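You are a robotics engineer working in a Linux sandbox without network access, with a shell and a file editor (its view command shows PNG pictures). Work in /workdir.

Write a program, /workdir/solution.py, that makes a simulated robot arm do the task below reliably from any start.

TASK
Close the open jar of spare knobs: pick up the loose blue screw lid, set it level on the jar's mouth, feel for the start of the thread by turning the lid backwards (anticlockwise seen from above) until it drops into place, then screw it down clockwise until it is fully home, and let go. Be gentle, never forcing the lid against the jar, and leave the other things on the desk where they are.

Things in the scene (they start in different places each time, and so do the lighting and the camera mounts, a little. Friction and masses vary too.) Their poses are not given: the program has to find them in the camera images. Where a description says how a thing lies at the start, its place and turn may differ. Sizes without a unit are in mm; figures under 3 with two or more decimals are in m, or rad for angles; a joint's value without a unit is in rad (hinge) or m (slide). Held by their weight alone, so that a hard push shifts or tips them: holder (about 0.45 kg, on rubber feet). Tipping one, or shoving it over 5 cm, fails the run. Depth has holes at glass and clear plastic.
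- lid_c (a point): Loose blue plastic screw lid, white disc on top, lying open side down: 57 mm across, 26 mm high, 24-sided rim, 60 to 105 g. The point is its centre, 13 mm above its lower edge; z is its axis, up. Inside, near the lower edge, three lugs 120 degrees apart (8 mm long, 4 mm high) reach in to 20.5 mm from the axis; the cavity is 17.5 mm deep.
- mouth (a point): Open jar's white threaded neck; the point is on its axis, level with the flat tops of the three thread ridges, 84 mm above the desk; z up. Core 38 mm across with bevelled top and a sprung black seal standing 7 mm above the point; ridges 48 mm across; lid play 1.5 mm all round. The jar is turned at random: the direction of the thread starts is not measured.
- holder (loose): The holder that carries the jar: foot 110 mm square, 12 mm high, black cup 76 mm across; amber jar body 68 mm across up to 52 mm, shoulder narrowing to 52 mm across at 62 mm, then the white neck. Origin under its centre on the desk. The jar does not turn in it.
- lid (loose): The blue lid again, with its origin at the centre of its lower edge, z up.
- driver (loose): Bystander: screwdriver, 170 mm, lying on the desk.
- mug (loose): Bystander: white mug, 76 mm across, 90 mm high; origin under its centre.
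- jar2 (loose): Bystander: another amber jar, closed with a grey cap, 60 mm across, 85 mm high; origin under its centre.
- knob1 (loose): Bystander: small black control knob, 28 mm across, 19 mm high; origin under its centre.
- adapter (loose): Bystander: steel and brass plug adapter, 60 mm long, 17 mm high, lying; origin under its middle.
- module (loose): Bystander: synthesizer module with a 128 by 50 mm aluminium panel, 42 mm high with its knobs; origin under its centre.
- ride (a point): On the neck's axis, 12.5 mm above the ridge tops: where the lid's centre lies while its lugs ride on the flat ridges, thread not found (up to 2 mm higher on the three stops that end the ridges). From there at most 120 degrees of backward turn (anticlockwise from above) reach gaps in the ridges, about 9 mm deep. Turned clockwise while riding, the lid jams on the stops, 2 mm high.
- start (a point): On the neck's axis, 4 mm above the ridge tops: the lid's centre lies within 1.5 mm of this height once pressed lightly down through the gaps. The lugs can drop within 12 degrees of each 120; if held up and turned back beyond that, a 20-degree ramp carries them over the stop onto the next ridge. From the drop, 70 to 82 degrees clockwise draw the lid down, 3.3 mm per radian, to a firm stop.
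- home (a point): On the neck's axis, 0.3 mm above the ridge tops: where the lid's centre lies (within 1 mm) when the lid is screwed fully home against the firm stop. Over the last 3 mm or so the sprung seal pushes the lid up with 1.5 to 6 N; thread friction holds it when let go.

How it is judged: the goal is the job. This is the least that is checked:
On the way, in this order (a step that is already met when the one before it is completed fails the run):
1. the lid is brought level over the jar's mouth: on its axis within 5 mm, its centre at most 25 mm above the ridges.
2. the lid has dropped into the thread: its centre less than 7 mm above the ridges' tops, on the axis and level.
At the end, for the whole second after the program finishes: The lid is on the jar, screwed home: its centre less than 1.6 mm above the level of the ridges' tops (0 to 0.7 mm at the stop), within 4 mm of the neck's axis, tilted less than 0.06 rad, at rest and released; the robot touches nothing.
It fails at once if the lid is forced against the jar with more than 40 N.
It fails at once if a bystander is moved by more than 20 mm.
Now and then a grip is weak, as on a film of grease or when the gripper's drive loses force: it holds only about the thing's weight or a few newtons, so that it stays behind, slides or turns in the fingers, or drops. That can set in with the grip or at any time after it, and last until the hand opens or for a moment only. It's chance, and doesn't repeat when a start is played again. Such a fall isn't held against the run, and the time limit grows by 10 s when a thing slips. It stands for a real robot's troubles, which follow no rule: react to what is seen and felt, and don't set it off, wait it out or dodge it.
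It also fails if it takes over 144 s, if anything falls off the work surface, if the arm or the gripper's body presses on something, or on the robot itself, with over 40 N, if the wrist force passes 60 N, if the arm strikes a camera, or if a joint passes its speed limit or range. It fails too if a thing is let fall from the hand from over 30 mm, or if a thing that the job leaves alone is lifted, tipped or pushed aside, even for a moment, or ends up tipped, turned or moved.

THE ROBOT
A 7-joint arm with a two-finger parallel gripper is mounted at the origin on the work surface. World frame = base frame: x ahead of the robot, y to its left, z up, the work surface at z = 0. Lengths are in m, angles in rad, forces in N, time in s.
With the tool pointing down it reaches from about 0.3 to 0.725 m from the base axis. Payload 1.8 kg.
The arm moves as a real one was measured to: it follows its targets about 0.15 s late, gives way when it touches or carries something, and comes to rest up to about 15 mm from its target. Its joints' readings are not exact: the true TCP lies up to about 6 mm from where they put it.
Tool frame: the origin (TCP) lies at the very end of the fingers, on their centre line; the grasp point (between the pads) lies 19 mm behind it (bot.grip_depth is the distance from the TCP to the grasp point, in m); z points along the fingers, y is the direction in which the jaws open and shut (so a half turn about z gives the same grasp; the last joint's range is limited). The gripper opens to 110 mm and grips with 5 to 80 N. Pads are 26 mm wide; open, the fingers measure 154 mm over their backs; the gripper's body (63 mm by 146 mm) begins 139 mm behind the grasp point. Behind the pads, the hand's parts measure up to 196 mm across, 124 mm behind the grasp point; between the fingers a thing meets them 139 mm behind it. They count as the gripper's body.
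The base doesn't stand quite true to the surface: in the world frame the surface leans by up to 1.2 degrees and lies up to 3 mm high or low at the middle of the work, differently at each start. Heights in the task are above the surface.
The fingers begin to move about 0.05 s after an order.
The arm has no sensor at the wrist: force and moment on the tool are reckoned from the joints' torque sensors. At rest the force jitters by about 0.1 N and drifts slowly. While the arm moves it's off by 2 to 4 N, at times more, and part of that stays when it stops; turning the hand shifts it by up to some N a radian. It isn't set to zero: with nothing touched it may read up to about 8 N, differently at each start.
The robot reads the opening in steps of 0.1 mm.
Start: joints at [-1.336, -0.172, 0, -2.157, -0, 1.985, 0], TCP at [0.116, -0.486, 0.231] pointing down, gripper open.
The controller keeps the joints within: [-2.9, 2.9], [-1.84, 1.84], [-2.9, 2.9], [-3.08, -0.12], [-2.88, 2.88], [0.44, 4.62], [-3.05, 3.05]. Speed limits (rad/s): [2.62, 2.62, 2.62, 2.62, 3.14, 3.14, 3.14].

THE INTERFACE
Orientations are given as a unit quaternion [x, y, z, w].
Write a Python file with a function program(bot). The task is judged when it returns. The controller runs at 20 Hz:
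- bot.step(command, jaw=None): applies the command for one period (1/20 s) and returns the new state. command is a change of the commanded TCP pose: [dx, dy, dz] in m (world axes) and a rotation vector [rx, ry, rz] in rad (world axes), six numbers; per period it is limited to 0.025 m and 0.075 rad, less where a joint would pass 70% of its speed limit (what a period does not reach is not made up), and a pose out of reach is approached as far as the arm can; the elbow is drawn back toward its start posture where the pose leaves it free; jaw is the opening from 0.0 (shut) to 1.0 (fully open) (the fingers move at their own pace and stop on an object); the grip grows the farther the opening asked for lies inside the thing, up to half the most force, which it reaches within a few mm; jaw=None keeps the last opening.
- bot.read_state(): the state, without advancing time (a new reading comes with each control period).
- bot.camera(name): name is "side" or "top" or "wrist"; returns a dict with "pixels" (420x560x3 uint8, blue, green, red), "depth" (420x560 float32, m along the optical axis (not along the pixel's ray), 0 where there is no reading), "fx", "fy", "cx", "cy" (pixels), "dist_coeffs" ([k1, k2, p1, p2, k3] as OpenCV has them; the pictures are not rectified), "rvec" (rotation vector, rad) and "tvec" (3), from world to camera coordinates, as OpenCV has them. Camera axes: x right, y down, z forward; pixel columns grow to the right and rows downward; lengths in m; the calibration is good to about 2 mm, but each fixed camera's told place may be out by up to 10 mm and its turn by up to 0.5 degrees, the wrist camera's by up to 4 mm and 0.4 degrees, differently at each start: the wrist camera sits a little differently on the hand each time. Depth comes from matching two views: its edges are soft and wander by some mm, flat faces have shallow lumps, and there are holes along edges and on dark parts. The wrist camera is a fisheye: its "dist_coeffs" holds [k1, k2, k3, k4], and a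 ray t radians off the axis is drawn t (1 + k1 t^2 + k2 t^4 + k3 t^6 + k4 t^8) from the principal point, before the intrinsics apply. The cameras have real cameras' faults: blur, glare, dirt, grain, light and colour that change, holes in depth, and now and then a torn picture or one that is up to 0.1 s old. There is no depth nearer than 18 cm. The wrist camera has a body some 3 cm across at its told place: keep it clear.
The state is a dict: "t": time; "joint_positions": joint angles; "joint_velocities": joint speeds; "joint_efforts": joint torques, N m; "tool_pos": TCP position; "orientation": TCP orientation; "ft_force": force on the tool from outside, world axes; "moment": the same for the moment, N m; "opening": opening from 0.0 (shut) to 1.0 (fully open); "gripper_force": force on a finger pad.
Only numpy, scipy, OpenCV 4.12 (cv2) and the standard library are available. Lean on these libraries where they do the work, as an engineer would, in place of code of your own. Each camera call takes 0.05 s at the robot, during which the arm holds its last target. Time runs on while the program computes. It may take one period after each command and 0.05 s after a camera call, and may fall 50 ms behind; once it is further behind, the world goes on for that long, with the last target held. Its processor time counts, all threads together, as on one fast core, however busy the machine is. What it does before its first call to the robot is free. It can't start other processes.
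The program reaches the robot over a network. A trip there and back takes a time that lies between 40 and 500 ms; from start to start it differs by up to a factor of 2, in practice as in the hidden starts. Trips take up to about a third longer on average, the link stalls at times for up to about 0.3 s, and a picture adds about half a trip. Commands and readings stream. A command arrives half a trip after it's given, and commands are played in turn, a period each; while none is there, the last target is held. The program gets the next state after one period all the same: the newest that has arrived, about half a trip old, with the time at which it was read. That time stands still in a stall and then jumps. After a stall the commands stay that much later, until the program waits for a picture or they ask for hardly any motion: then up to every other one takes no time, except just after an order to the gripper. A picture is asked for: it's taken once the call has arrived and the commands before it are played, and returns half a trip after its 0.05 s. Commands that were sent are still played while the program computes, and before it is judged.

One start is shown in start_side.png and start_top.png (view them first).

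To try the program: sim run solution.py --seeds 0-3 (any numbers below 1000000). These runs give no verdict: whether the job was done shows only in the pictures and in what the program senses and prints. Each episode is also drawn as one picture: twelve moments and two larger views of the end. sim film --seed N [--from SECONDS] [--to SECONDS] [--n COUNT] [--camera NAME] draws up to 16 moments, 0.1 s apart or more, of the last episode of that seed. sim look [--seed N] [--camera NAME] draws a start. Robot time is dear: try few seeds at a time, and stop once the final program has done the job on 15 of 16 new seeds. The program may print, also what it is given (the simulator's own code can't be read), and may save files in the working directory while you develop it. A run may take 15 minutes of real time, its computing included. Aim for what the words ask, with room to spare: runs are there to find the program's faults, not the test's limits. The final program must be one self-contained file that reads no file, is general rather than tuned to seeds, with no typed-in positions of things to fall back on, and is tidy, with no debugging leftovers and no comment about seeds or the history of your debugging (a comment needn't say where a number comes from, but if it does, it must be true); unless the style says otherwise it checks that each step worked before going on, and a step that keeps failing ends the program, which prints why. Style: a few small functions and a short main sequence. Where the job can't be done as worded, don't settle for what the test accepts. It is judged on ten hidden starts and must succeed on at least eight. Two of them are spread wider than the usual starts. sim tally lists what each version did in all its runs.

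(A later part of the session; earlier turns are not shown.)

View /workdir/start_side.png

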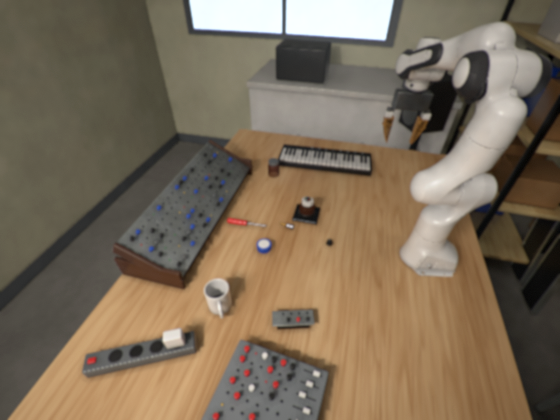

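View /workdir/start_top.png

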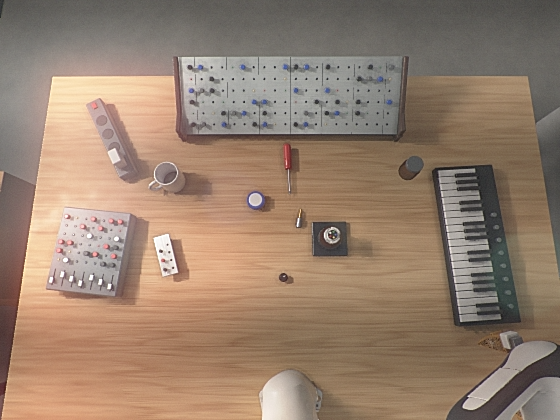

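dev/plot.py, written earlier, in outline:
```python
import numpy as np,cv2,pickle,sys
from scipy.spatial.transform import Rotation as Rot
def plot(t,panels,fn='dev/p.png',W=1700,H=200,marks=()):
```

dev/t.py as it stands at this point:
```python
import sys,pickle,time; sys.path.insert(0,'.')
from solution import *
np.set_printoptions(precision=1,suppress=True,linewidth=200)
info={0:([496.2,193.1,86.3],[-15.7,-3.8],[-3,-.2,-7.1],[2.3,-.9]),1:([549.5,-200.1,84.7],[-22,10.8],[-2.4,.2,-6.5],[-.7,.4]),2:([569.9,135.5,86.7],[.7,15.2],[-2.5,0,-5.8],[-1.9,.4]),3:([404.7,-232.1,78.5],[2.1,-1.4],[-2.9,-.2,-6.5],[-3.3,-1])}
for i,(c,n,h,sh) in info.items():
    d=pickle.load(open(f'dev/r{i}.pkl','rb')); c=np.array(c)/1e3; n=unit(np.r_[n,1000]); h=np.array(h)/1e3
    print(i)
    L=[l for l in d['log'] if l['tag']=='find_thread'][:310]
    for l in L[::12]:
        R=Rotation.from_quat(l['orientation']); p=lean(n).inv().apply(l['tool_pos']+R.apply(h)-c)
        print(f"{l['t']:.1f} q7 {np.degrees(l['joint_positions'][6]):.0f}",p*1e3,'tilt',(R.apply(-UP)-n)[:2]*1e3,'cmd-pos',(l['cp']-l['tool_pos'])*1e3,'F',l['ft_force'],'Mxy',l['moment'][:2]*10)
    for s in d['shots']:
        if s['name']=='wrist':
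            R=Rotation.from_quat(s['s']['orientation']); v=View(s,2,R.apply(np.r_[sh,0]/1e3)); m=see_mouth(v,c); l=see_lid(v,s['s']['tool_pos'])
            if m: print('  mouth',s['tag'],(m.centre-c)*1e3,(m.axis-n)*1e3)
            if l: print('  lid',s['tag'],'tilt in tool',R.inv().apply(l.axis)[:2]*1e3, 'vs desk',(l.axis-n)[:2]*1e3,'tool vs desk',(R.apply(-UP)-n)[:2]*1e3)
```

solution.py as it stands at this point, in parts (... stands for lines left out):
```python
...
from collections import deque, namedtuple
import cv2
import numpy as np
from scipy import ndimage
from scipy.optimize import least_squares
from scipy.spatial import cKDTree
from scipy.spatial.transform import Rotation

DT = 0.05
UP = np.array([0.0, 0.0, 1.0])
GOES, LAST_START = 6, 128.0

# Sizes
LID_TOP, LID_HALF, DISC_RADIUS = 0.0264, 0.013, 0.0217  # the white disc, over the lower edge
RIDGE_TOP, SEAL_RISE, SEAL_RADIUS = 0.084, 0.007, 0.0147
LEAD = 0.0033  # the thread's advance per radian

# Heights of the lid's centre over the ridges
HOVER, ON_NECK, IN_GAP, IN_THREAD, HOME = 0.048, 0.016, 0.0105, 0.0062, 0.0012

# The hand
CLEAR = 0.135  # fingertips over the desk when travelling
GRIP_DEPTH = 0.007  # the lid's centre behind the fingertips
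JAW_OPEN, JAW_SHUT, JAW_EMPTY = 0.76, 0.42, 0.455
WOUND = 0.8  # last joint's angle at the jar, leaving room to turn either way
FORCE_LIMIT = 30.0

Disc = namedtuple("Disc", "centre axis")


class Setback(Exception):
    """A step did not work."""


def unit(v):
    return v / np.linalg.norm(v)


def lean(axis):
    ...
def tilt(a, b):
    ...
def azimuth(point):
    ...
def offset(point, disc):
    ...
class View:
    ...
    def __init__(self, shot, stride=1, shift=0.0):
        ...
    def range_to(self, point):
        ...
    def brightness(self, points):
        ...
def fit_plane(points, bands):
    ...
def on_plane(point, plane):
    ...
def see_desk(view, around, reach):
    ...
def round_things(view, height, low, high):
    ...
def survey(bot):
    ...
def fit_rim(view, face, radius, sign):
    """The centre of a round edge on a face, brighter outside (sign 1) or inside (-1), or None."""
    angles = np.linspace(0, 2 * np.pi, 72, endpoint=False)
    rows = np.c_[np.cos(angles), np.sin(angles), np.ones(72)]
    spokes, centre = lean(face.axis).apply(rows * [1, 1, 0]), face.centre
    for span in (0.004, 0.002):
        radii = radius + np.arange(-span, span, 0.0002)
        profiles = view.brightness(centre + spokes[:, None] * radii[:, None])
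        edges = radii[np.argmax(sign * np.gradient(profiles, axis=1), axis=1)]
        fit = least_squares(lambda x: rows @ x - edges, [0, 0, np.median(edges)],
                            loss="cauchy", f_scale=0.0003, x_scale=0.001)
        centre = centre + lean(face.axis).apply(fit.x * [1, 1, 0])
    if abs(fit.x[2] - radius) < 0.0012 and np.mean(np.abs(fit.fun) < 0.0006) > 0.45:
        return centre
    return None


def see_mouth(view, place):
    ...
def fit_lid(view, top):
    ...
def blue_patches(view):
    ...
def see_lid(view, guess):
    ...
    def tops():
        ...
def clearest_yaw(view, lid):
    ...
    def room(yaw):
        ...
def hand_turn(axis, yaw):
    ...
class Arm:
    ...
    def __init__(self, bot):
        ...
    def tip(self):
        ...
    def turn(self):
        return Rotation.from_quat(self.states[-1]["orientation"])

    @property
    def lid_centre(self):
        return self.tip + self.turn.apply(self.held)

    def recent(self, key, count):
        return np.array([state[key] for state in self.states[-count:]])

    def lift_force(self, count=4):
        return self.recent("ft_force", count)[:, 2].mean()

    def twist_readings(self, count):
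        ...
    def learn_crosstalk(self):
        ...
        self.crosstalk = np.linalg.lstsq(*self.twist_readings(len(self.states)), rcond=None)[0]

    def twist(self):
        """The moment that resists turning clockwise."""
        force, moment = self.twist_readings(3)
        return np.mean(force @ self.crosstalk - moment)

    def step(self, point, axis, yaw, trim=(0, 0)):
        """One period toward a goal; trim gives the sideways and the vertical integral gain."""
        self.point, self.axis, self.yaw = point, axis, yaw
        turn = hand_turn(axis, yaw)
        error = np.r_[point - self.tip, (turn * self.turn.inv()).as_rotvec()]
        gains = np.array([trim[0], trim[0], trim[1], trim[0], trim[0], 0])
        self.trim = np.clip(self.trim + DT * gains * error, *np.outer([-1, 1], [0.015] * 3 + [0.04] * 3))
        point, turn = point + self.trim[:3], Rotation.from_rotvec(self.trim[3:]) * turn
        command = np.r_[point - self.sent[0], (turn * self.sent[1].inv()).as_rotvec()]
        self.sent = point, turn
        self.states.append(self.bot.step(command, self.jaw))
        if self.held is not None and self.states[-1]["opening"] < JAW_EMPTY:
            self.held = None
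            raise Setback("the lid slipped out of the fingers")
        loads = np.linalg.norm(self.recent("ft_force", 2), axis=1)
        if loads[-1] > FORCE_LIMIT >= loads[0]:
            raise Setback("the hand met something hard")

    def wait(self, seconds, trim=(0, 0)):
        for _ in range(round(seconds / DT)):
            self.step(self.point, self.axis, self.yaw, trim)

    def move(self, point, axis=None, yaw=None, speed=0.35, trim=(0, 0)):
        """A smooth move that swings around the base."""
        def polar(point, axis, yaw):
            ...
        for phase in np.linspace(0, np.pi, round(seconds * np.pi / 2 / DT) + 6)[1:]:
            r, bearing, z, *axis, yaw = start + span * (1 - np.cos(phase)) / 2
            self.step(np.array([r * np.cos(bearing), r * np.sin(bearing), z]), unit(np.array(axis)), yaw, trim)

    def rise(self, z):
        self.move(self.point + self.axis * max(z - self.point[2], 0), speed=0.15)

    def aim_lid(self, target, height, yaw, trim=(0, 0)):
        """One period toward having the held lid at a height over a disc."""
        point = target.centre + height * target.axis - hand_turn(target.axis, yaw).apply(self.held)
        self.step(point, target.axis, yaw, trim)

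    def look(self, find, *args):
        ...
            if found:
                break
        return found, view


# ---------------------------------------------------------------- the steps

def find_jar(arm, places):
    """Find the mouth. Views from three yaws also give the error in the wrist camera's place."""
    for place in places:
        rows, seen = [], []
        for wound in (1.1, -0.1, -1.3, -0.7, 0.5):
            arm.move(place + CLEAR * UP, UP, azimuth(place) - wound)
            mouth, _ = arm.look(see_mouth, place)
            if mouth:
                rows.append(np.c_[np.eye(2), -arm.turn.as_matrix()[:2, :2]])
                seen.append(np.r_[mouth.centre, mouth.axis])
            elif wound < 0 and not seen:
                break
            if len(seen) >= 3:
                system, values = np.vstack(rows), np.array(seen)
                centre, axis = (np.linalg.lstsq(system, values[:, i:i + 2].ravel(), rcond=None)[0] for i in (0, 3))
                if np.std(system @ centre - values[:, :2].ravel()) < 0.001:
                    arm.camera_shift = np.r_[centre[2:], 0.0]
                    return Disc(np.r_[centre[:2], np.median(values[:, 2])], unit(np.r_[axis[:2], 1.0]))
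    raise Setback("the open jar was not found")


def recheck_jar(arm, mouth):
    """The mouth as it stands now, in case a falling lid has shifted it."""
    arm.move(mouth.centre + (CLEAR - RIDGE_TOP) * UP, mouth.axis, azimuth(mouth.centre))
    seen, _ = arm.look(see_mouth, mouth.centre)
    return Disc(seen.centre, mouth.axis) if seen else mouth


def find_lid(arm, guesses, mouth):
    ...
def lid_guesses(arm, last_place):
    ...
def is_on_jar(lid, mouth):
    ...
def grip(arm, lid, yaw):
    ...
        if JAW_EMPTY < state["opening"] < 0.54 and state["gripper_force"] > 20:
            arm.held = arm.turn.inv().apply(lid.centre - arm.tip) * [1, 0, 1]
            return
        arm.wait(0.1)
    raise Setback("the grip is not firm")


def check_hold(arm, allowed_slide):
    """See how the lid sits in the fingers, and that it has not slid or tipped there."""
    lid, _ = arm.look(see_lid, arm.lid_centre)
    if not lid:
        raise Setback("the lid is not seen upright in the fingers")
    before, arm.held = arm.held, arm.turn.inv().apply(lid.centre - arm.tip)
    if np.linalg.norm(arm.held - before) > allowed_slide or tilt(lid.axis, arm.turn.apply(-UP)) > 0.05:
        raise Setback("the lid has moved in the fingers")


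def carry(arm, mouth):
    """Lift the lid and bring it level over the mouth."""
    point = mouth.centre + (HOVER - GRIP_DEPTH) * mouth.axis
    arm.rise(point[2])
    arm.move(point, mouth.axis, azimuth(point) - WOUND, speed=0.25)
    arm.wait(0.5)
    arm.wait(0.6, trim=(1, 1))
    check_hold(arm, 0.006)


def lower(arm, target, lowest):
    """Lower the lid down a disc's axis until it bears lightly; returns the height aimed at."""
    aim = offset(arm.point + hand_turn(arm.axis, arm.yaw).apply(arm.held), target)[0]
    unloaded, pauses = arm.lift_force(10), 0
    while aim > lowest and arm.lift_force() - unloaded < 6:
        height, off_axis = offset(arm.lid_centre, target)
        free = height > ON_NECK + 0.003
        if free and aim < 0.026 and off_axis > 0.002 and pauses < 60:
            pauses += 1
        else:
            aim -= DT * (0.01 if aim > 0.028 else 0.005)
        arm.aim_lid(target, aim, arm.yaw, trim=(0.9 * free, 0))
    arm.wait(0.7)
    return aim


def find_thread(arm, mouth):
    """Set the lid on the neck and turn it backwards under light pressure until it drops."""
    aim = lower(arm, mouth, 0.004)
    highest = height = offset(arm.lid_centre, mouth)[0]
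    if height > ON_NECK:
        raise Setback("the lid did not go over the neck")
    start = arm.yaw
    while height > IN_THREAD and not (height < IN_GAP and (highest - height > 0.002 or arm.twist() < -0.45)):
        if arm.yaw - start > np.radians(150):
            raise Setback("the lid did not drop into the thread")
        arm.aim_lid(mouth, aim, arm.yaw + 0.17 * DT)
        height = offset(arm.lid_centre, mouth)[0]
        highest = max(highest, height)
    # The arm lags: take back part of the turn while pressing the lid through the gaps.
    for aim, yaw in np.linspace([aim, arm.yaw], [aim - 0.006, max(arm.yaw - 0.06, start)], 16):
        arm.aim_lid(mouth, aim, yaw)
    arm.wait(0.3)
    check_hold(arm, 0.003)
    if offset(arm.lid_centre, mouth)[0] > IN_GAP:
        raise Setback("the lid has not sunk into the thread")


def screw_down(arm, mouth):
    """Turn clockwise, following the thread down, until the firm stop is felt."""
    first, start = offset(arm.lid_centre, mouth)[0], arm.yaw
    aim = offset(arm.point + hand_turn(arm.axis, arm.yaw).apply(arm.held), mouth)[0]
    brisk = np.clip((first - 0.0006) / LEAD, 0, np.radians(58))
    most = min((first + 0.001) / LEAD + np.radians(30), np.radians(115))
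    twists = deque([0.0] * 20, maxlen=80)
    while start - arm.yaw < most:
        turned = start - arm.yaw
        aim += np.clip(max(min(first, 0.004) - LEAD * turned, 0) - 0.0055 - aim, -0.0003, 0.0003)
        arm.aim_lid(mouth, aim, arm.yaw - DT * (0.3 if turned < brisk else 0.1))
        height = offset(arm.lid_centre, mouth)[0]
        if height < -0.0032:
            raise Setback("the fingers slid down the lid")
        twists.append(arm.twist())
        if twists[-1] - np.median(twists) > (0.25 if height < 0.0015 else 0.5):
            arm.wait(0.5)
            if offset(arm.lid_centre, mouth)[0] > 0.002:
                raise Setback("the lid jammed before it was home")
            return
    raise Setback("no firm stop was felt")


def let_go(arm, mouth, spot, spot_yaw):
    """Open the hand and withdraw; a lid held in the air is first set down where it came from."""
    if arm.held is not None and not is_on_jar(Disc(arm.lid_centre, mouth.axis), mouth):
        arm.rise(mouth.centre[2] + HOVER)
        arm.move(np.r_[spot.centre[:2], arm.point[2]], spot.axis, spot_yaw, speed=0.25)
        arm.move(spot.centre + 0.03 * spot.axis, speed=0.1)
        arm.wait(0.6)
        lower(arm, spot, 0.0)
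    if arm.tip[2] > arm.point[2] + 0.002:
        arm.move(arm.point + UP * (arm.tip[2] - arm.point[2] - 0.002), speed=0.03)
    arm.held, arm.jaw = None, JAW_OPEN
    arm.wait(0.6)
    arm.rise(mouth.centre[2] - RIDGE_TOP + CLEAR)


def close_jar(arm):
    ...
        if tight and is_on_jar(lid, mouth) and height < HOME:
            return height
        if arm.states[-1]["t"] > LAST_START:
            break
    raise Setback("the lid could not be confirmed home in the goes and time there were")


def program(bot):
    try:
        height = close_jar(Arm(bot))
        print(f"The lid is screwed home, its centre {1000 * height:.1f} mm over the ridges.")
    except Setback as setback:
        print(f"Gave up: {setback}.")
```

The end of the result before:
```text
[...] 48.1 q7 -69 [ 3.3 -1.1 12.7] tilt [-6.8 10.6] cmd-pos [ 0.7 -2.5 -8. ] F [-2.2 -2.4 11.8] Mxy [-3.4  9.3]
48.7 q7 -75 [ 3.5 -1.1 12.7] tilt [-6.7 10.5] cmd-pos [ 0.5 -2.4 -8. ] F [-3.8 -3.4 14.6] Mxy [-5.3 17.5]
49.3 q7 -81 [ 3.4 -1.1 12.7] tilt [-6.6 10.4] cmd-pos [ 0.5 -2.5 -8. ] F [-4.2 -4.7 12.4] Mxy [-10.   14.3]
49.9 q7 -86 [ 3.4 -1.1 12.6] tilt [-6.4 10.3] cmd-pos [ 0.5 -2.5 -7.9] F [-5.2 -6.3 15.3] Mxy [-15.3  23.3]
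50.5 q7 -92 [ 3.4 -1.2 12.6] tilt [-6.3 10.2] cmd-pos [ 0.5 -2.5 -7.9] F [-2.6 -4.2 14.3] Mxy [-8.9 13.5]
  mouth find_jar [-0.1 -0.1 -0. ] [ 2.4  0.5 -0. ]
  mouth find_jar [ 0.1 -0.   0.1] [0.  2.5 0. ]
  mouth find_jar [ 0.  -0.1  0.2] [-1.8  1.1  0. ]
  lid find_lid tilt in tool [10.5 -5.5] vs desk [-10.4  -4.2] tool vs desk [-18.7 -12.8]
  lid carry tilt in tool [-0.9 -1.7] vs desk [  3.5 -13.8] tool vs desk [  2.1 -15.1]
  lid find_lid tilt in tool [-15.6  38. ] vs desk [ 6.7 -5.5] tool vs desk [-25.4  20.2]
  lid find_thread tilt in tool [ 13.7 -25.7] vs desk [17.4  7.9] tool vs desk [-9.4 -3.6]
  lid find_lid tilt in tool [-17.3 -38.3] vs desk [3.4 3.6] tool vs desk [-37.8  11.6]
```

```bash
cd /workdir; python3 - <<'E'
import sys,pickle; sys.path.insert(0,'dev')
from plot import *
np.set_printoptions(precision=3,suppress=True,linewidth=200)
P=[]
for f in ('r0','r1','r3','e2_0','e2_1','r2'):
    L=pickle.load(open(f'dev/{f}.pkl','rb'))['log']
    g=lambda k:np.array([l[k] for l in L]); R=Rot.from_quat(g('orientation')); F=R.inv().apply(g('ft_force')); M=R.inv().apply(g('moment'))
    free=np.isin(g('tag'),['jar','find_jar']); o=np.ones((len(F),1))
    A=np.c_[F,o]; x=np.linalg.lstsq(A[free],M[free],rcond=None)[0]; print(f); print(x.T,(A@x-M)[free].std(0))
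    ys=[]
    for X in (F[:,:2],M[:,:2]):
        A=np.c_[X,o]; x=np.linalg.lstsq(A[free],M[free,2],rcond=None)[0]; print('  ',x,(A@x-M[:,2])[free].std()); ys.append(A@x-M[:,2])
    k=np.nonzero(np.isin(g('tag'),['screw','screw_down']))[0]
    if len(k):
        s=slice(k[-1]-170,k[-1]+30); q=g('joint_positions')[s,6]; t=g('t')[s]; v=g('joint_velocities')[s,6]
        P.append((f,np.c_[ys[0][s],ys[1][s],v*2,-M[s,2]]))
plot(np.arange(200)/20,P,H=300)
E
```

View /workdir/dev/p.png

```text
r0
[[-0.008  0.036  0.071  0.06 ]
 [-0.022  0.007  0.005  0.043]
 [-0.069 -0.006 -0.     0.002]] [0.054 0.036 0.015]
   [-0.069 -0.006  0.001] 0.015326955161706998
   [-0.243  1.253  0.   ] 0.06251345607651128
r1
[[-0.    -0.081  0.019  0.013]
 [ 0.073 -0.008 -0.033  0.016]
 [-0.01   0.033  0.001 -0.01 ]] [0.028 0.019 0.013]
   [-0.01   0.033 -0.01 ] 0.013417485677442477
   [-0.305 -0.124 -0.012] 0.021989626169953362
r3
[[ 0.007 -0.314 -0.174  0.025]
 [ 0.312 -0.006  0.13   0.017]
 [ 0.168 -0.119  0.005  0.012]] [0.04  0.038 0.038]
   [ 0.169 -0.119  0.012] 0.0382280834991882
   [ 0.371  0.53  -0.005] 0.027997000398322012
e2_0
[[-0.002 -0.164 -0.043 -0.002]
 [ 0.182  0.002 -0.007  0.029]
 [ 0.05   0.013  0.001  0.003]] [0.017 0.028 0.012]
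   [0.05  0.013 0.007] 0.012198687022220973
   [-0.075  0.273 -0.01 ] 0.014327795637574666
e2_1
[[-0.006 -0.028  0.022  0.047]
 [ 0.03   0.011 -0.073  0.004]
 [-0.026  0.081  0.001  0.002]] [0.025 0.027 0.015]
   [-0.026  0.081  0.002] 0.01542617090797753
   [-2.3   -0.534  0.041] 0.08443466975089751
r2
[[-0.003 -0.154  0.031  0.049]
 [ 0.143 -0.004  0.05   0.024]
 [-0.016 -0.034 -0.001 -0.039]] [0.03  0.016 0.037]
   [-0.016 -0.034 -0.041] 0.03663731658992164
   [ 0.231 -0.116 -0.048] 0.03273639207710235
```

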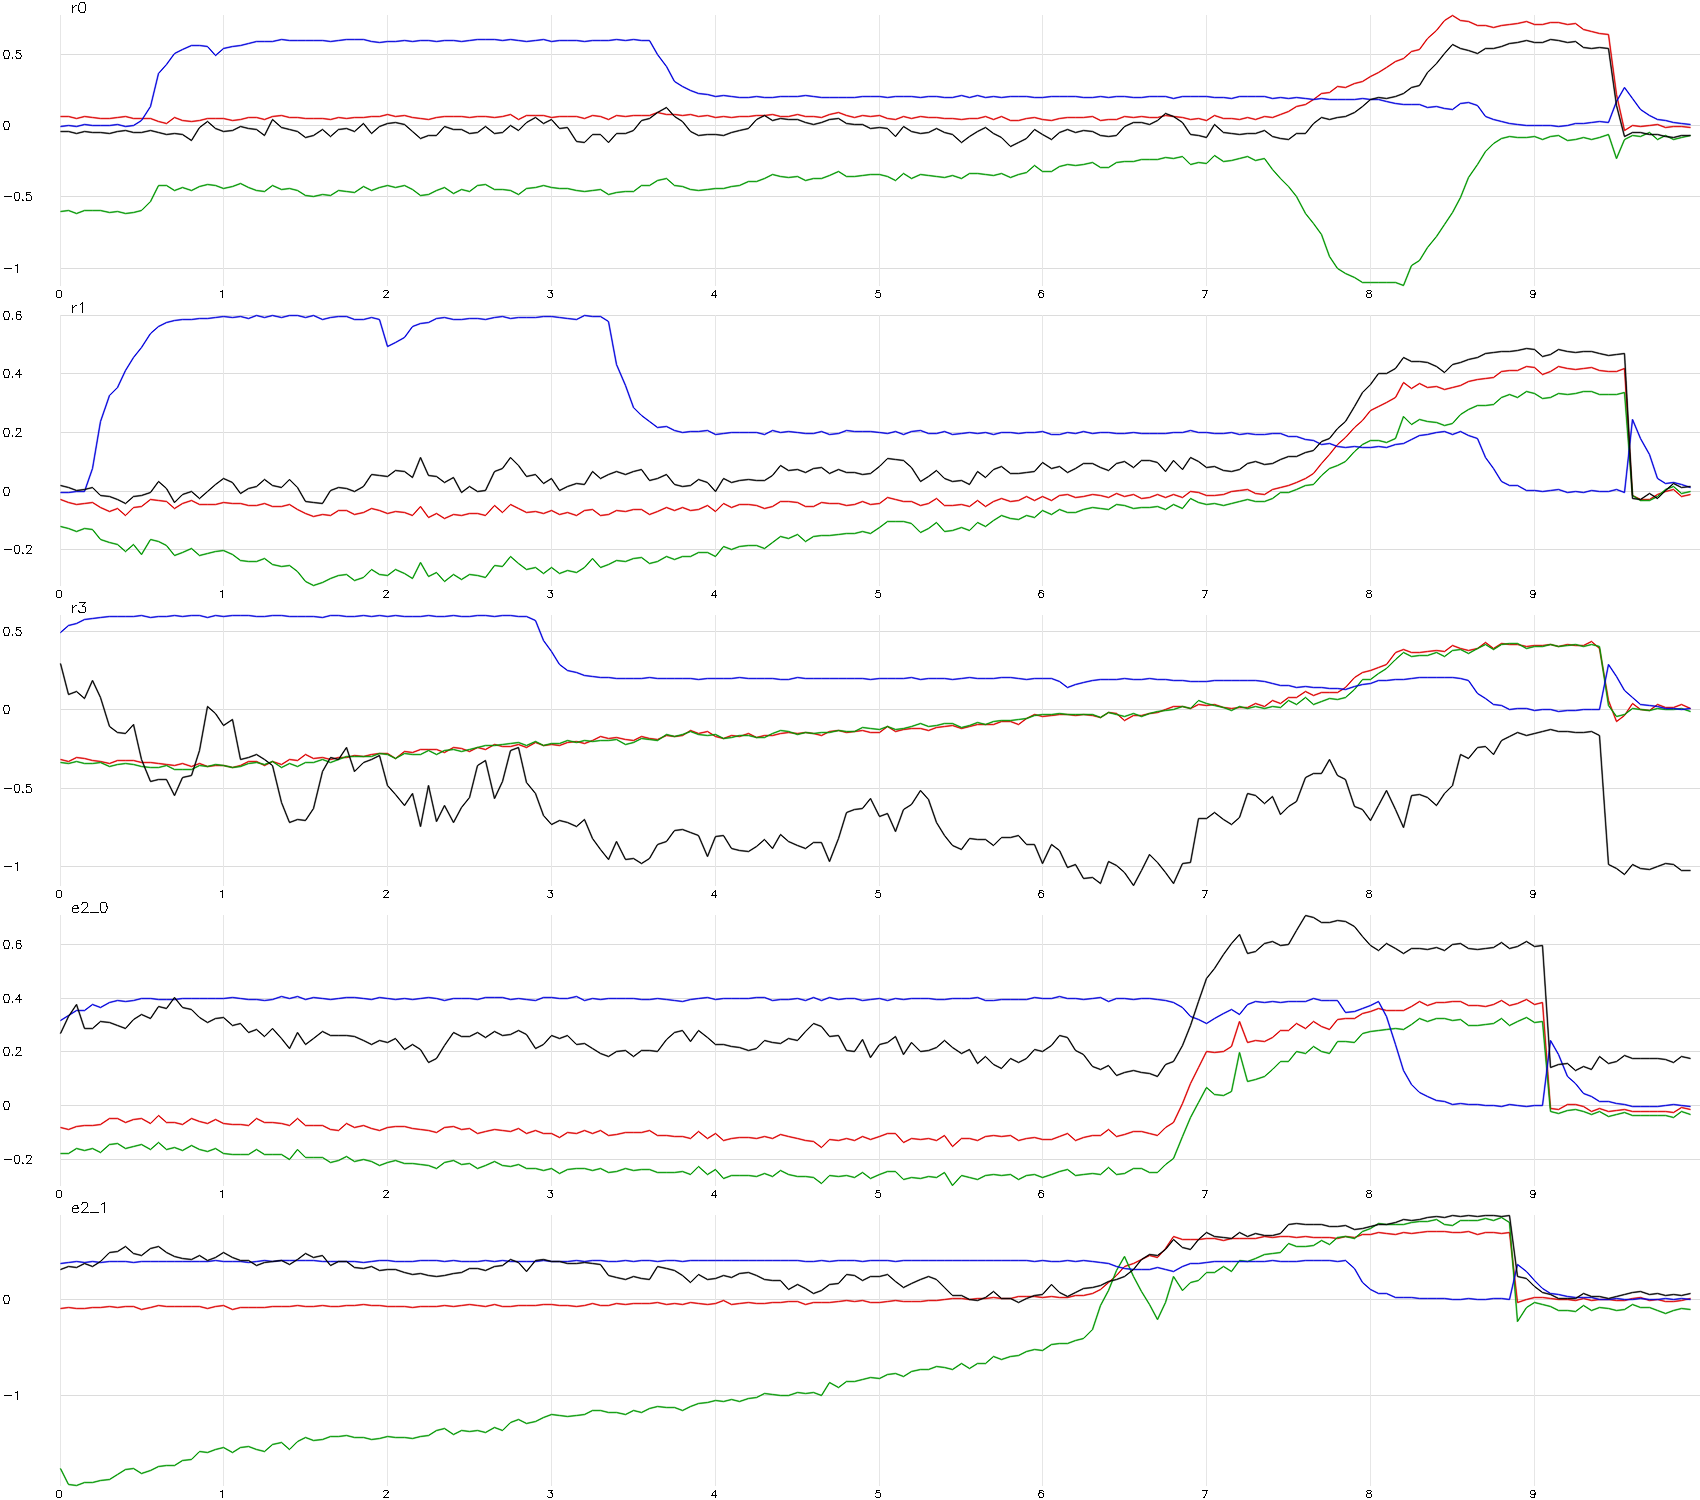

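```bash
cd /workdir; python3 - <<'E'
import sys,pickle; sys.path.insert(0,'dev')
from plot import *
np.set_printoptions(precision=1,suppress=True,linewidth=200)
for i in range(4):
    L=pickle.load(open(f'dev/r{i}.pkl','rb'))['log']
    for k in range(1,len(L)):
        if L[k-1]['tag']=='grip' and L[k]['tag']=='carry':
            print(i)
            for l in L[k-80:k+1:8]:
                R=Rot.from_quat(l['orientation']); print(R.inv().apply(l['tool_pos']-L[k-1]['gp'])*1e3,R.apply([0,0,-1])[:2]*1e3,round(l['opening']*110),l['ft_force'])
E
```

```text
0
[ -3.5   1.1 -34.4] [-0.7 -9.9] 84 [ 0.6  1.  -6.2]
[ -2.9  -0.6 -30.2] [ -8.7 -12.7] 84 [-0.6 -0.5 -6.6]
[ -1.4  -1.7 -20.2] [-16.1 -12.2] 84 [-0.  -0.3 -4.9]
[ -0.   -1.8 -10.4] [-20.8  -9.1] 84 [-0.2  0.5 -5.2]
[ 1.2 -1.6 -3.7] [-22.7  -5. ] 84 [ 0.1 -0.1 -4.9]
[ 1.6 -1.  -2.7] [-22.3  -2. ] 84 [ 0.7 -1.3 -4.3]
[ 1.3 -0.1 -0.8] [-19.8  -0.3] 84 [ 1.  -0.5 -4.3]
[ 1.4  0.1 -0.8] [-19.6   0.2] 84 [ 0.6 -1.3 -4.4]
[ 1.2  0.1 -0.4] [-19.1  -0.5] 84 [ 0.1 -1.1 -3.8]
[ 0.9 -0.  -0.1] [-18.8  -1.8] 82 [-0.4 -1.  -3.2]
[0.8 0.  0.1] [-18.6  -1.8] 54 [-0.8 -1.2 -1.2]
1
[  2.7   2.5 -33.4] [-27.1  28.3] 84 [2.2 1.3 0.7]
[  1.8   2.4 -26.2] [-25.7  22.2] 84 [1.1 0.6 2.2]
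[  1.4   1.8 -15.9] [-24.3  16.7] 84 [ 1.4 -1.  -0.7]
[ 0.9  0.8 -6.6] [-23.1  11.8] 84 [0.3 0.5 1.6]
[ 0.5 -0.  -2.2] [-22.5   8.9] 84 [0.9 0.3 0.6]
[ 0.1 -0.5 -1.4] [-22.2   7.7] 84 [0.7 0.2 0.6]
[-0.2 -0.7 -0.1] [-21.9   7.6] 84 [1.1 0.4 0.5]
[-0.3 -0.8 -0.1] [-21.9   7.5] 84 [0.7 0.1 0.4]
[-0.3 -0.8 -0.1] [-21.9   7.5] 84 [ 0.6 -0.   0.5]
[-0.3 -0.8 -0.1] [-21.9   7.4] 53 [0.7 0.3 0.8]
[-0.3 -0.8 -0.1] [-21.9   7.4] 53 [0.7 0.2 0.9]
2
[  2.4   4.6 -31.7] [ 4.  34.2] 84 [-3.5 -2.  -0. ]
[  2.    4.7 -22. ] [ 4.  32.3] 84 [-1.6 -1.2 -0.5]
[  1.1   2.8 -11.7] [ 2.7 25.4] 84 [-1.2 -2.  -1.1]
[ 0.6  1.1 -4.3] [ 1.3 19.7] 84 [-2.8 -1.2 -3.3]
[ 0.3  0.  -2.1] [ 0.  16.2] 84 [-2.7 -0.8 -1.5]
[ 0.1 -0.4 -0.4] [-0.  14.5] 84 [-1.5 -1.1 -2.6]
[ 0.1 -0.4 -0.1] [-0.2 14.1] 84 [-1.8 -0.6 -2.5]
[ 0.1 -0.5 -0.1] [-0.2 13.8] 84 [-1.9 -0.5 -2.3]
[ 0.1 -0.5 -0.1] [-0.3 13.7] 84 [-1.9 -0.7 -2.5]
[ 0.1 -0.6 -0.1] [-0.5 13.4] 53 [-2.7 -0.5 -1.4]
[ 0.1 -0.6 -0.1] [-0.6 13.2] 53 [-2.9 -0.5 -1.5]
3
[ -1.7   2.8 -33.3] [12.   7.6] 84 [-0.8 -5.9 -0.7]
[ -1.2   1.3 -24.9] [6.  2.7] 84 [-1.8 -5.7 -2.3]
[ -0.6   0.  -15. ] [ 2.  -1.1] 84 [ 1.  -6.  -2.3]
[-0.  -0.7 -6.2] [-0.2 -3.2] 84 [-1.6 -6.2 -0.3]
[ 0.3 -0.8 -3. ] [-0.7 -3.6] 84 [-1.6 -6.5 -0.2]
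[ 0.2 -0.5 -1.8] [-0. -3.] 84 [-2.5 -5.6  0.5]
[ 0.2 -0.3 -1. ] [ 0.3 -2.3] 84 [-1.2 -6.1  0.6]
[ 0.2 -0.1 -1. ] [ 0.2 -1.8] 84 [-0.9 -6.1  0.9]
[ 0.1  0.  -0.7] [ 0.6 -1.5] 84 [-1.4 -6.3  0.8]
[-0.   0.  -0.4] [ 1.1 -1.6] 54 [-1.2 -7.   1.9]
[-0.   0.  -0.4] [ 1.1 -1.5] 54 [-1.1 -7.2  2.1]
```

```bash
cd /workdir; python3 - <<'E'
s=open('solution.py').read()
def rep(a,b):
    global s
    assert s.count(a)==1,(s.count(a),a); s=s.replace(a,b)
def between(a,b,new):
    global s
    i=s.index(a); j=s.index(b,i); s=s[:i]+new+s[j:]
rep("GOES, LAST_START = 6, 128.0","GOES, LAST_START = 6, 122.0")
rep("JAW_OPEN, JAW_SHUT, JAW_EMPTY = 0.76, 0.42, 0.455","JAW_OPEN, JAW_LOOSE, JAW_EMPTY, JAW_SHUT = 0.76, 0.56, 0.455, 0.42")
rep('''FORCE_LIMIT = 30.0
''','''FORCE_LIMIT = 30.0

# Integral gains (1/s) on the errors in x, y, z and in the turns about them
NO_TRIM = np.zeros(6)
CENTRE = np.array([1, 1, 0, 0, 0, 0])
LEVEL = np.array([1, 1, 0, 1, 1, 0])
REACH = np.array([1, 1, 1, 0, 0, 0])
''')
rep('''    if abs(fit.x[2] - radius) < 0.0012 and np.mean(np.abs(fit.fun) < 0.0006) > 0.45:
        return centre
    return None
''','''    contrast = sign * (profiles[:, -1] - profiles[:, 0]) / (profiles[:, -1] + profiles[:, 0] + 1)
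    sharp = (np.abs(fit.fun) < 0.0006) & (contrast > 0.03)
    return centre if abs(fit.x[2] - radius) < 0.0012 and sharp.mean() > 0.45 else None
''')
s=s.replace("trim=(0, 0)","trim=NO_TRIM")
rep('''        """One period toward a goal; trim gives the sideways and the vertical integral gain."""
        self.point, self.axis, self.yaw = point, axis, yaw
''','''        """One period toward a goal, with the given integral gains."""
        swing = Rotation.from_euler("z", azimuth(point) - azimuth(self.point))
        self.trim = swing.apply(self.trim.reshape(2, 3)).ravel()
        self.point, self.axis, self.yaw = point, axis, yaw
''')
rep('''        gains = np.array([trim[0], trim[0], trim[1], trim[0], trim[0], 0])
        self.trim = np.clip(self.trim + DT * gains * error, *np.outer([-1, 1], [0.015] * 3 + [0.04] * 3))
''','''        most = np.repeat([0.015, 0.04], 3)
        self.trim = np.clip(self.trim + DT * trim * error, -most, most)
''')
rep('''    def recent(self''','''    @property
    def lid_goal(self):
        return self.point + hand_turn(self.axis, self.yaw).apply(self.held)

    @property
    def firm(self):
        state = self.states[-1]
        return JAW_EMPTY < state["opening"] < JAW_LOOSE and self.recent("gripper_force", 3).max() > 20

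    def recent(self''')
between("    def aim_lid","    def look",'''    def ease_jaw(self, jaw, seconds):
        for self.jaw in np.linspace(self.jaw, jaw, round(seconds / DT)):
            self.wait(DT)

    def point_for(self, target, height, yaw):
        """The goal that puts the held lid at a height over a disc."""
        return target.centre + height * target.axis - hand_turn(target.axis, yaw).apply(self.held)

    def aim_lid(self, target, height, yaw, trim=NO_TRIM):
        self.step(self.point_for(target, height, yaw), target.axis, yaw, trim)

''')
between("def find_jar","def recheck_jar",'''def find_jar(arm, places):
    """Find the mouth. Close views from three yaws also give the error in the wrist camera's place."""
    for place in places:
        arm.rise(place[2] + CLEAR)
        arm.move(place + CLEAR * UP, UP, azimuth(place) - 1.1)
        rough, _ = arm.look(see_mouth, place)
        rows, seen = [], []
        for wound in (1.1, -0.1, -1.3, -0.7, 0.5) if rough else ():
            arm.move(rough.centre + 0.025 * UP, UP, azimuth(place) - wound, speed=0.06)
            mouth, _ = arm.look(see_mouth, rough.centre)
            if mouth:
                rows.append(np.c_[np.eye(2), -arm.turn.as_matrix()[:2, :2]])
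                seen.append(np.r_[mouth.centre, mouth.axis])
            if len(seen) >= 3:
                system, values = np.vstack(rows), np.array(seen)
                centre, axis = (np.linalg.lstsq(system, values[:, i:i + 2].ravel(), rcond=None)[0] for i in (0, 3))
                if np.std(system @ centre - values[:, :2].ravel()) < 0.001:
                    arm.camera_shift = np.r_[centre[2:], 0.0]
                    arm.rise(rough.centre[2] - RIDGE_TOP + CLEAR)
                    return Disc(np.r_[centre[:2], np.median(values[:, 2])], unit(np.r_[axis[:2], 1.0]))
    raise Setback("the open jar was not found")


''')
between("def grip(","def check_hold",'''def reach_around(arm, lid, yaw):
    """Bring the open fingers down around the lid, with a close look on the way; returns its centre."""
    if np.hypot(*lid.centre[:2]) > 0.73:
        raise Setback("the lid is out of reach")
    arm.jaw = JAW_OPEN
    arm.move(lid.centre + lid.axis * max(arm.point[2] - lid.centre[2], 0.035), lid.axis, yaw)
    arm.move(lid.centre + 0.03 * lid.axis, speed=0.15)
    seen, _ = arm.look(see_lid, lid.centre)
    if not seen or np.linalg.norm(seen.centre - lid.centre) > 0.012:
        raise Setback("the lid is not where it was seen")
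    point = seen.centre - GRIP_DEPTH * lid.axis
    arm.move(point + 0.002 * lid.axis, speed=0.03, trim=LEVEL)
    arm.move(point, speed=0.01, trim=LEVEL)
    arm.wait(0.4, trim=LEVEL)
    arm.wait(0.8, trim=REACH)
    if np.linalg.norm(arm.tip - point) > 0.007:
        raise Setback("the fingers did not get down around the lid")
    return seen.centre


def grip(arm, lid, yaw):
    """Close on the lid, afresh if the grip comes out weak."""
    centre = reach_around(arm, lid, yaw)
    for _ in range(3):
        arm.ease_jaw(JAW_SHUT, 0.4)
        arm.wait(1.2)
        if arm.firm:
            arm.held = arm.turn.inv().apply(centre - arm.tip) * [1, 0, 1]
            return
        print("The grip is weak: opening to grip again.")
        arm.ease_jaw(JAW_OPEN, 0.4)
        arm.wait(0.3)
    raise Setback("the grip is not firm")


def check_firm(arm):
    if not arm.firm:
        raise Setback("the grip has gone weak")


''')
between("def carry(","def screw_down",'''def carry(arm, mouth):
    """Lift the lid and bring it level over the mouth."""
    yaw = azimuth(mouth.centre) - WOUND
    point = arm.point_for(mouth, HOVER, yaw)
    arm.rise(point[2])
    check_firm(arm)
    arm.move(point, mouth.axis, yaw, speed=0.25)
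    arm.wait(0.2)
    check_hold(arm, 0.006)


def centre_over(arm, target):
    """Bring the lid just over a disc and onto its axis, taking up the slack of a backward turn."""
    yaw = arm.yaw + 0.08
    arm.move(arm.point_for(target, 0.027, yaw), target.axis, yaw, speed=0.02, trim=LEVEL)
    arm.wait(0.8, trim=LEVEL)
    for _ in range(8):
        arm.wait(0.5, trim=CENTRE)
        if offset(arm.lid_centre, target)[1] < 0.0012:
            return
    if offset(arm.lid_centre, target)[1] > 0.003:
        raise Setback("the lid could not be centred")


def lower(arm, target, lowest):
    """Lower the lid down a disc's axis until it bears lightly; returns the height aimed at."""
    aim, unloaded = offset(arm.lid_goal, target)[0], arm.lift_force(10)
    while aim > lowest and arm.lift_force() - unloaded < 6:
        aim -= 0.006 * DT
        arm.aim_lid(target, aim, arm.yaw, CENTRE)
    arm.wait(0.7)
    return aim


def find_thread(arm, mouth):
    """Set the lid on the neck and turn it backwards under light pressure until it drops.

    It is kept centred meanwhile: off the axis its skirt would ride on a ridge and miss the gaps.
    """
    aim = lower(arm, mouth, 0.004)
    highest = height = offset(arm.lid_centre, mouth)[0]
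    if height > ON_NECK:
        raise Setback("the lid did not go over the neck")
    start = arm.yaw
    while height > IN_THREAD and not (height < IN_GAP and (highest - height > 0.002 or arm.twist() < -0.45)):
        if arm.yaw - start > np.radians(175):
            raise Setback("the lid did not drop into the thread")
        arm.aim_lid(mouth, aim, arm.yaw + 0.17 * DT, CENTRE)
        check_firm(arm)
        height = offset(arm.lid_centre, mouth)[0]
        highest = max(highest, height)
    # The arm lags: take back part of the turn while pressing the lid through the gaps.
    for aim, yaw in np.linspace([aim, arm.yaw], [aim - 0.006, max(arm.yaw - 0.06, start)], 16):
        arm.aim_lid(mouth, aim, yaw)
    arm.wait(0.2)
    check_hold(arm, 0.003)
    if offset(arm.lid_centre, mouth)[0] > IN_GAP:
        raise Setback("the lid has not sunk into the thread")


''')
rep("    aim = offset(arm.point + hand_turn(arm.axis, arm.yaw).apply(arm.held), mouth)[0]\n    brisk","    aim = offset(arm.lid_goal, mouth)[0]\n    brisk")
rep("deque([0.0] * 20, maxlen=80)","deque([max(arm.twist(), 0.0)] * 20, maxlen=70)")
rep('''(0.3 if turned < brisk else 0.1))
''','''(0.3 if turned < brisk else 0.1))
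        check_firm(arm)
''')
rep("(0.25 if height < 0.0015 else 0.5)","(0.25 if height < 0.0015 else 0.45)")
between("def let_go","def program",'''def put_back(arm, mouth, spot, yaw):
    """Set a lid that is held in the air down where it came from."""
    if offset(arm.point, spot)[1] > 0.02:
        arm.rise(mouth.centre[2] + HOVER)
        arm.move(np.r_[spot.centre[:2], arm.point[2]], spot.axis, yaw, speed=0.25)
    arm.move(spot.centre + 0.02 * spot.axis, speed=0.1)
    arm.wait(0.8)
    lower(arm, spot, 0.0)


def let_go(arm, mouth):
    """Take the pressure off, open the hand gently and withdraw."""
    if arm.held is not None:
        arm.held = None
        arm.wait(0.2)
        arm.move(np.r_[arm.point[:2], arm.tip[2] - arm.trim[2] + 0.001], speed=0.02)
        arm.wait(0.2)
        arm.ease_jaw(JAW_LOOSE, 0.7)
    arm.ease_jaw(1.0 if offset(arm.point, mouth)[1] < 0.015 else JAW_OPEN, 0.4)
    arm.wait(0.2)
    arm.rise(mouth.centre[2] - RIDGE_TOP + CLEAR)


def put_lid_on(arm, lid, view, mouth):
    """Take the lid from where it lies, on the desk or on the jar, through to the firm stop."""
    if is_on_jar(lid, mouth):
        threaded = offset(lid.centre, mouth)[0] < IN_THREAD
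        grip(arm, Disc(lid.centre, mouth.axis), azimuth(lid.centre) - WOUND)
        if threaded:
            return screw_down(arm, Disc(on_plane(lid.centre, mouth), mouth.axis))
    else:
        level = tilt(lid.axis, mouth.axis) < 0.06
        grip(arm, Disc(lid.centre, mouth.axis) if level else lid, clearest_yaw(view, lid))
        carry(arm, mouth)
        centre_over(arm, mouth)
    find_thread(arm, mouth)
    screw_down(arm, mouth)


def worked(step, *args):
    """Whether a step went through; says why if it did not."""
    try:
        step(*args)
        return True
    except Setback as setback:
        print(f"Setback: {setback}.")
        return False


def close_jar(arm):
    """The whole job; returns the height at which the lid is seen to end."""
    lid_places, jar_places = survey(arm.bot)
    mouth = find_jar(arm, jar_places)
    arm.learn_crosstalk()
    lid, view = find_lid(arm, lid_places, mouth)
    spot, spot_yaw = Disc(lid.centre, mouth.axis), clearest_yaw(view, lid)
    for _ in range(GOES):
        tight = worked(put_lid_on, arm, lid, view, mouth)
        if arm.held is not None and not is_on_jar(Disc(arm.lid_centre, mouth.axis), mouth):
            worked(put_back, arm, mouth, spot, spot_yaw)
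        last_place = np.r_[arm.point[:2], arm.tip[2] + GRIP_DEPTH]
        let_go(arm, mouth)
        lid, view = find_lid(arm, lid_guesses(arm, last_place), mouth)
        height = offset(lid.centre, mouth)[0]
        if tight and is_on_jar(lid, mouth) and height < HOME:
            return height
        if arm.states[-1]["t"] > LAST_START:
            break
        if not is_on_jar(lid, mouth) and 0.04 < offset(lid.centre, mouth)[1] < 0.12:
            mouth = recheck_jar(arm, mouth)
    raise Setback("the lid could not be confirmed home in the goes and time there were")


''')
open('solution.py','w').write(s)
E
sed -i "s/'carry','lower'/'carry','centre_over','put_back','lower'/" dev/wrap.txt
cat > dev/t.py <<'E'
import sys,pickle,glob; sys.path.insert(0,'.')
import solution as S
from solution import *
np.set_printoptions(precision=1,suppress=True,linewidth=200)
for f in sorted(glob.glob('dev/[er]*.pkl')):
    o=[]
    for s in pickle.load(open(f,'rb'))['shots']:
        if s.get('name','wrist')!='wrist': continue
        v=View(s,2); p=s['s']['tool_pos']; m=see_mouth(v,p); l=see_lid(v,p)
        o.append(s['tag'][-3:]+':'+('M' if m else '')+(f"L{np.linalg.norm((l.centre-p)[:2])*1e3:.0f}" if l else ''))
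    print(f,*o)
E
python3 dev/t.py
```

```text
dev/e1_0.pkl r15:M r11:M r11:M r11:M d12:L21 id6:L17
dev/e1_1.pkl r15:M r11:ML6 r11:M r11:M d12:L3 id6:L6
dev/e2_0.pkl art: jar:ML223 jar:M jar:M lid:L4 lid:L2 lid:L2 lid:L2 lid:L2 lid:L2 lid:L2 lid:L2 lid:L4 lid:L9
dev/e2_1.pkl art: jar:M jar:M jar:M lid:L16 lid:L4 lid:L3 lid:L5 lid:L4 lid:L4 lid:L4 lid:L4 lid:L6 lid:L8
dev/r0.pkl jar:M jar:M jar:M lid:L9 rry:L5 ead:L5 lid:L12
dev/r1.pkl jar:M jar:M jar:M lid:L15 lid:L7 rry:L2 ead:L2 lid:L9
dev/r2.pkl jar:M jar:M jar:M lid:L10 lid:L11 lid:L7 rry:L1 lid:M lid:M lid:M
dev/r3.pkl jar:M jar:M jar:M lid:L9 rry:L1 lid:L5 ead:L2 lid:L11
```

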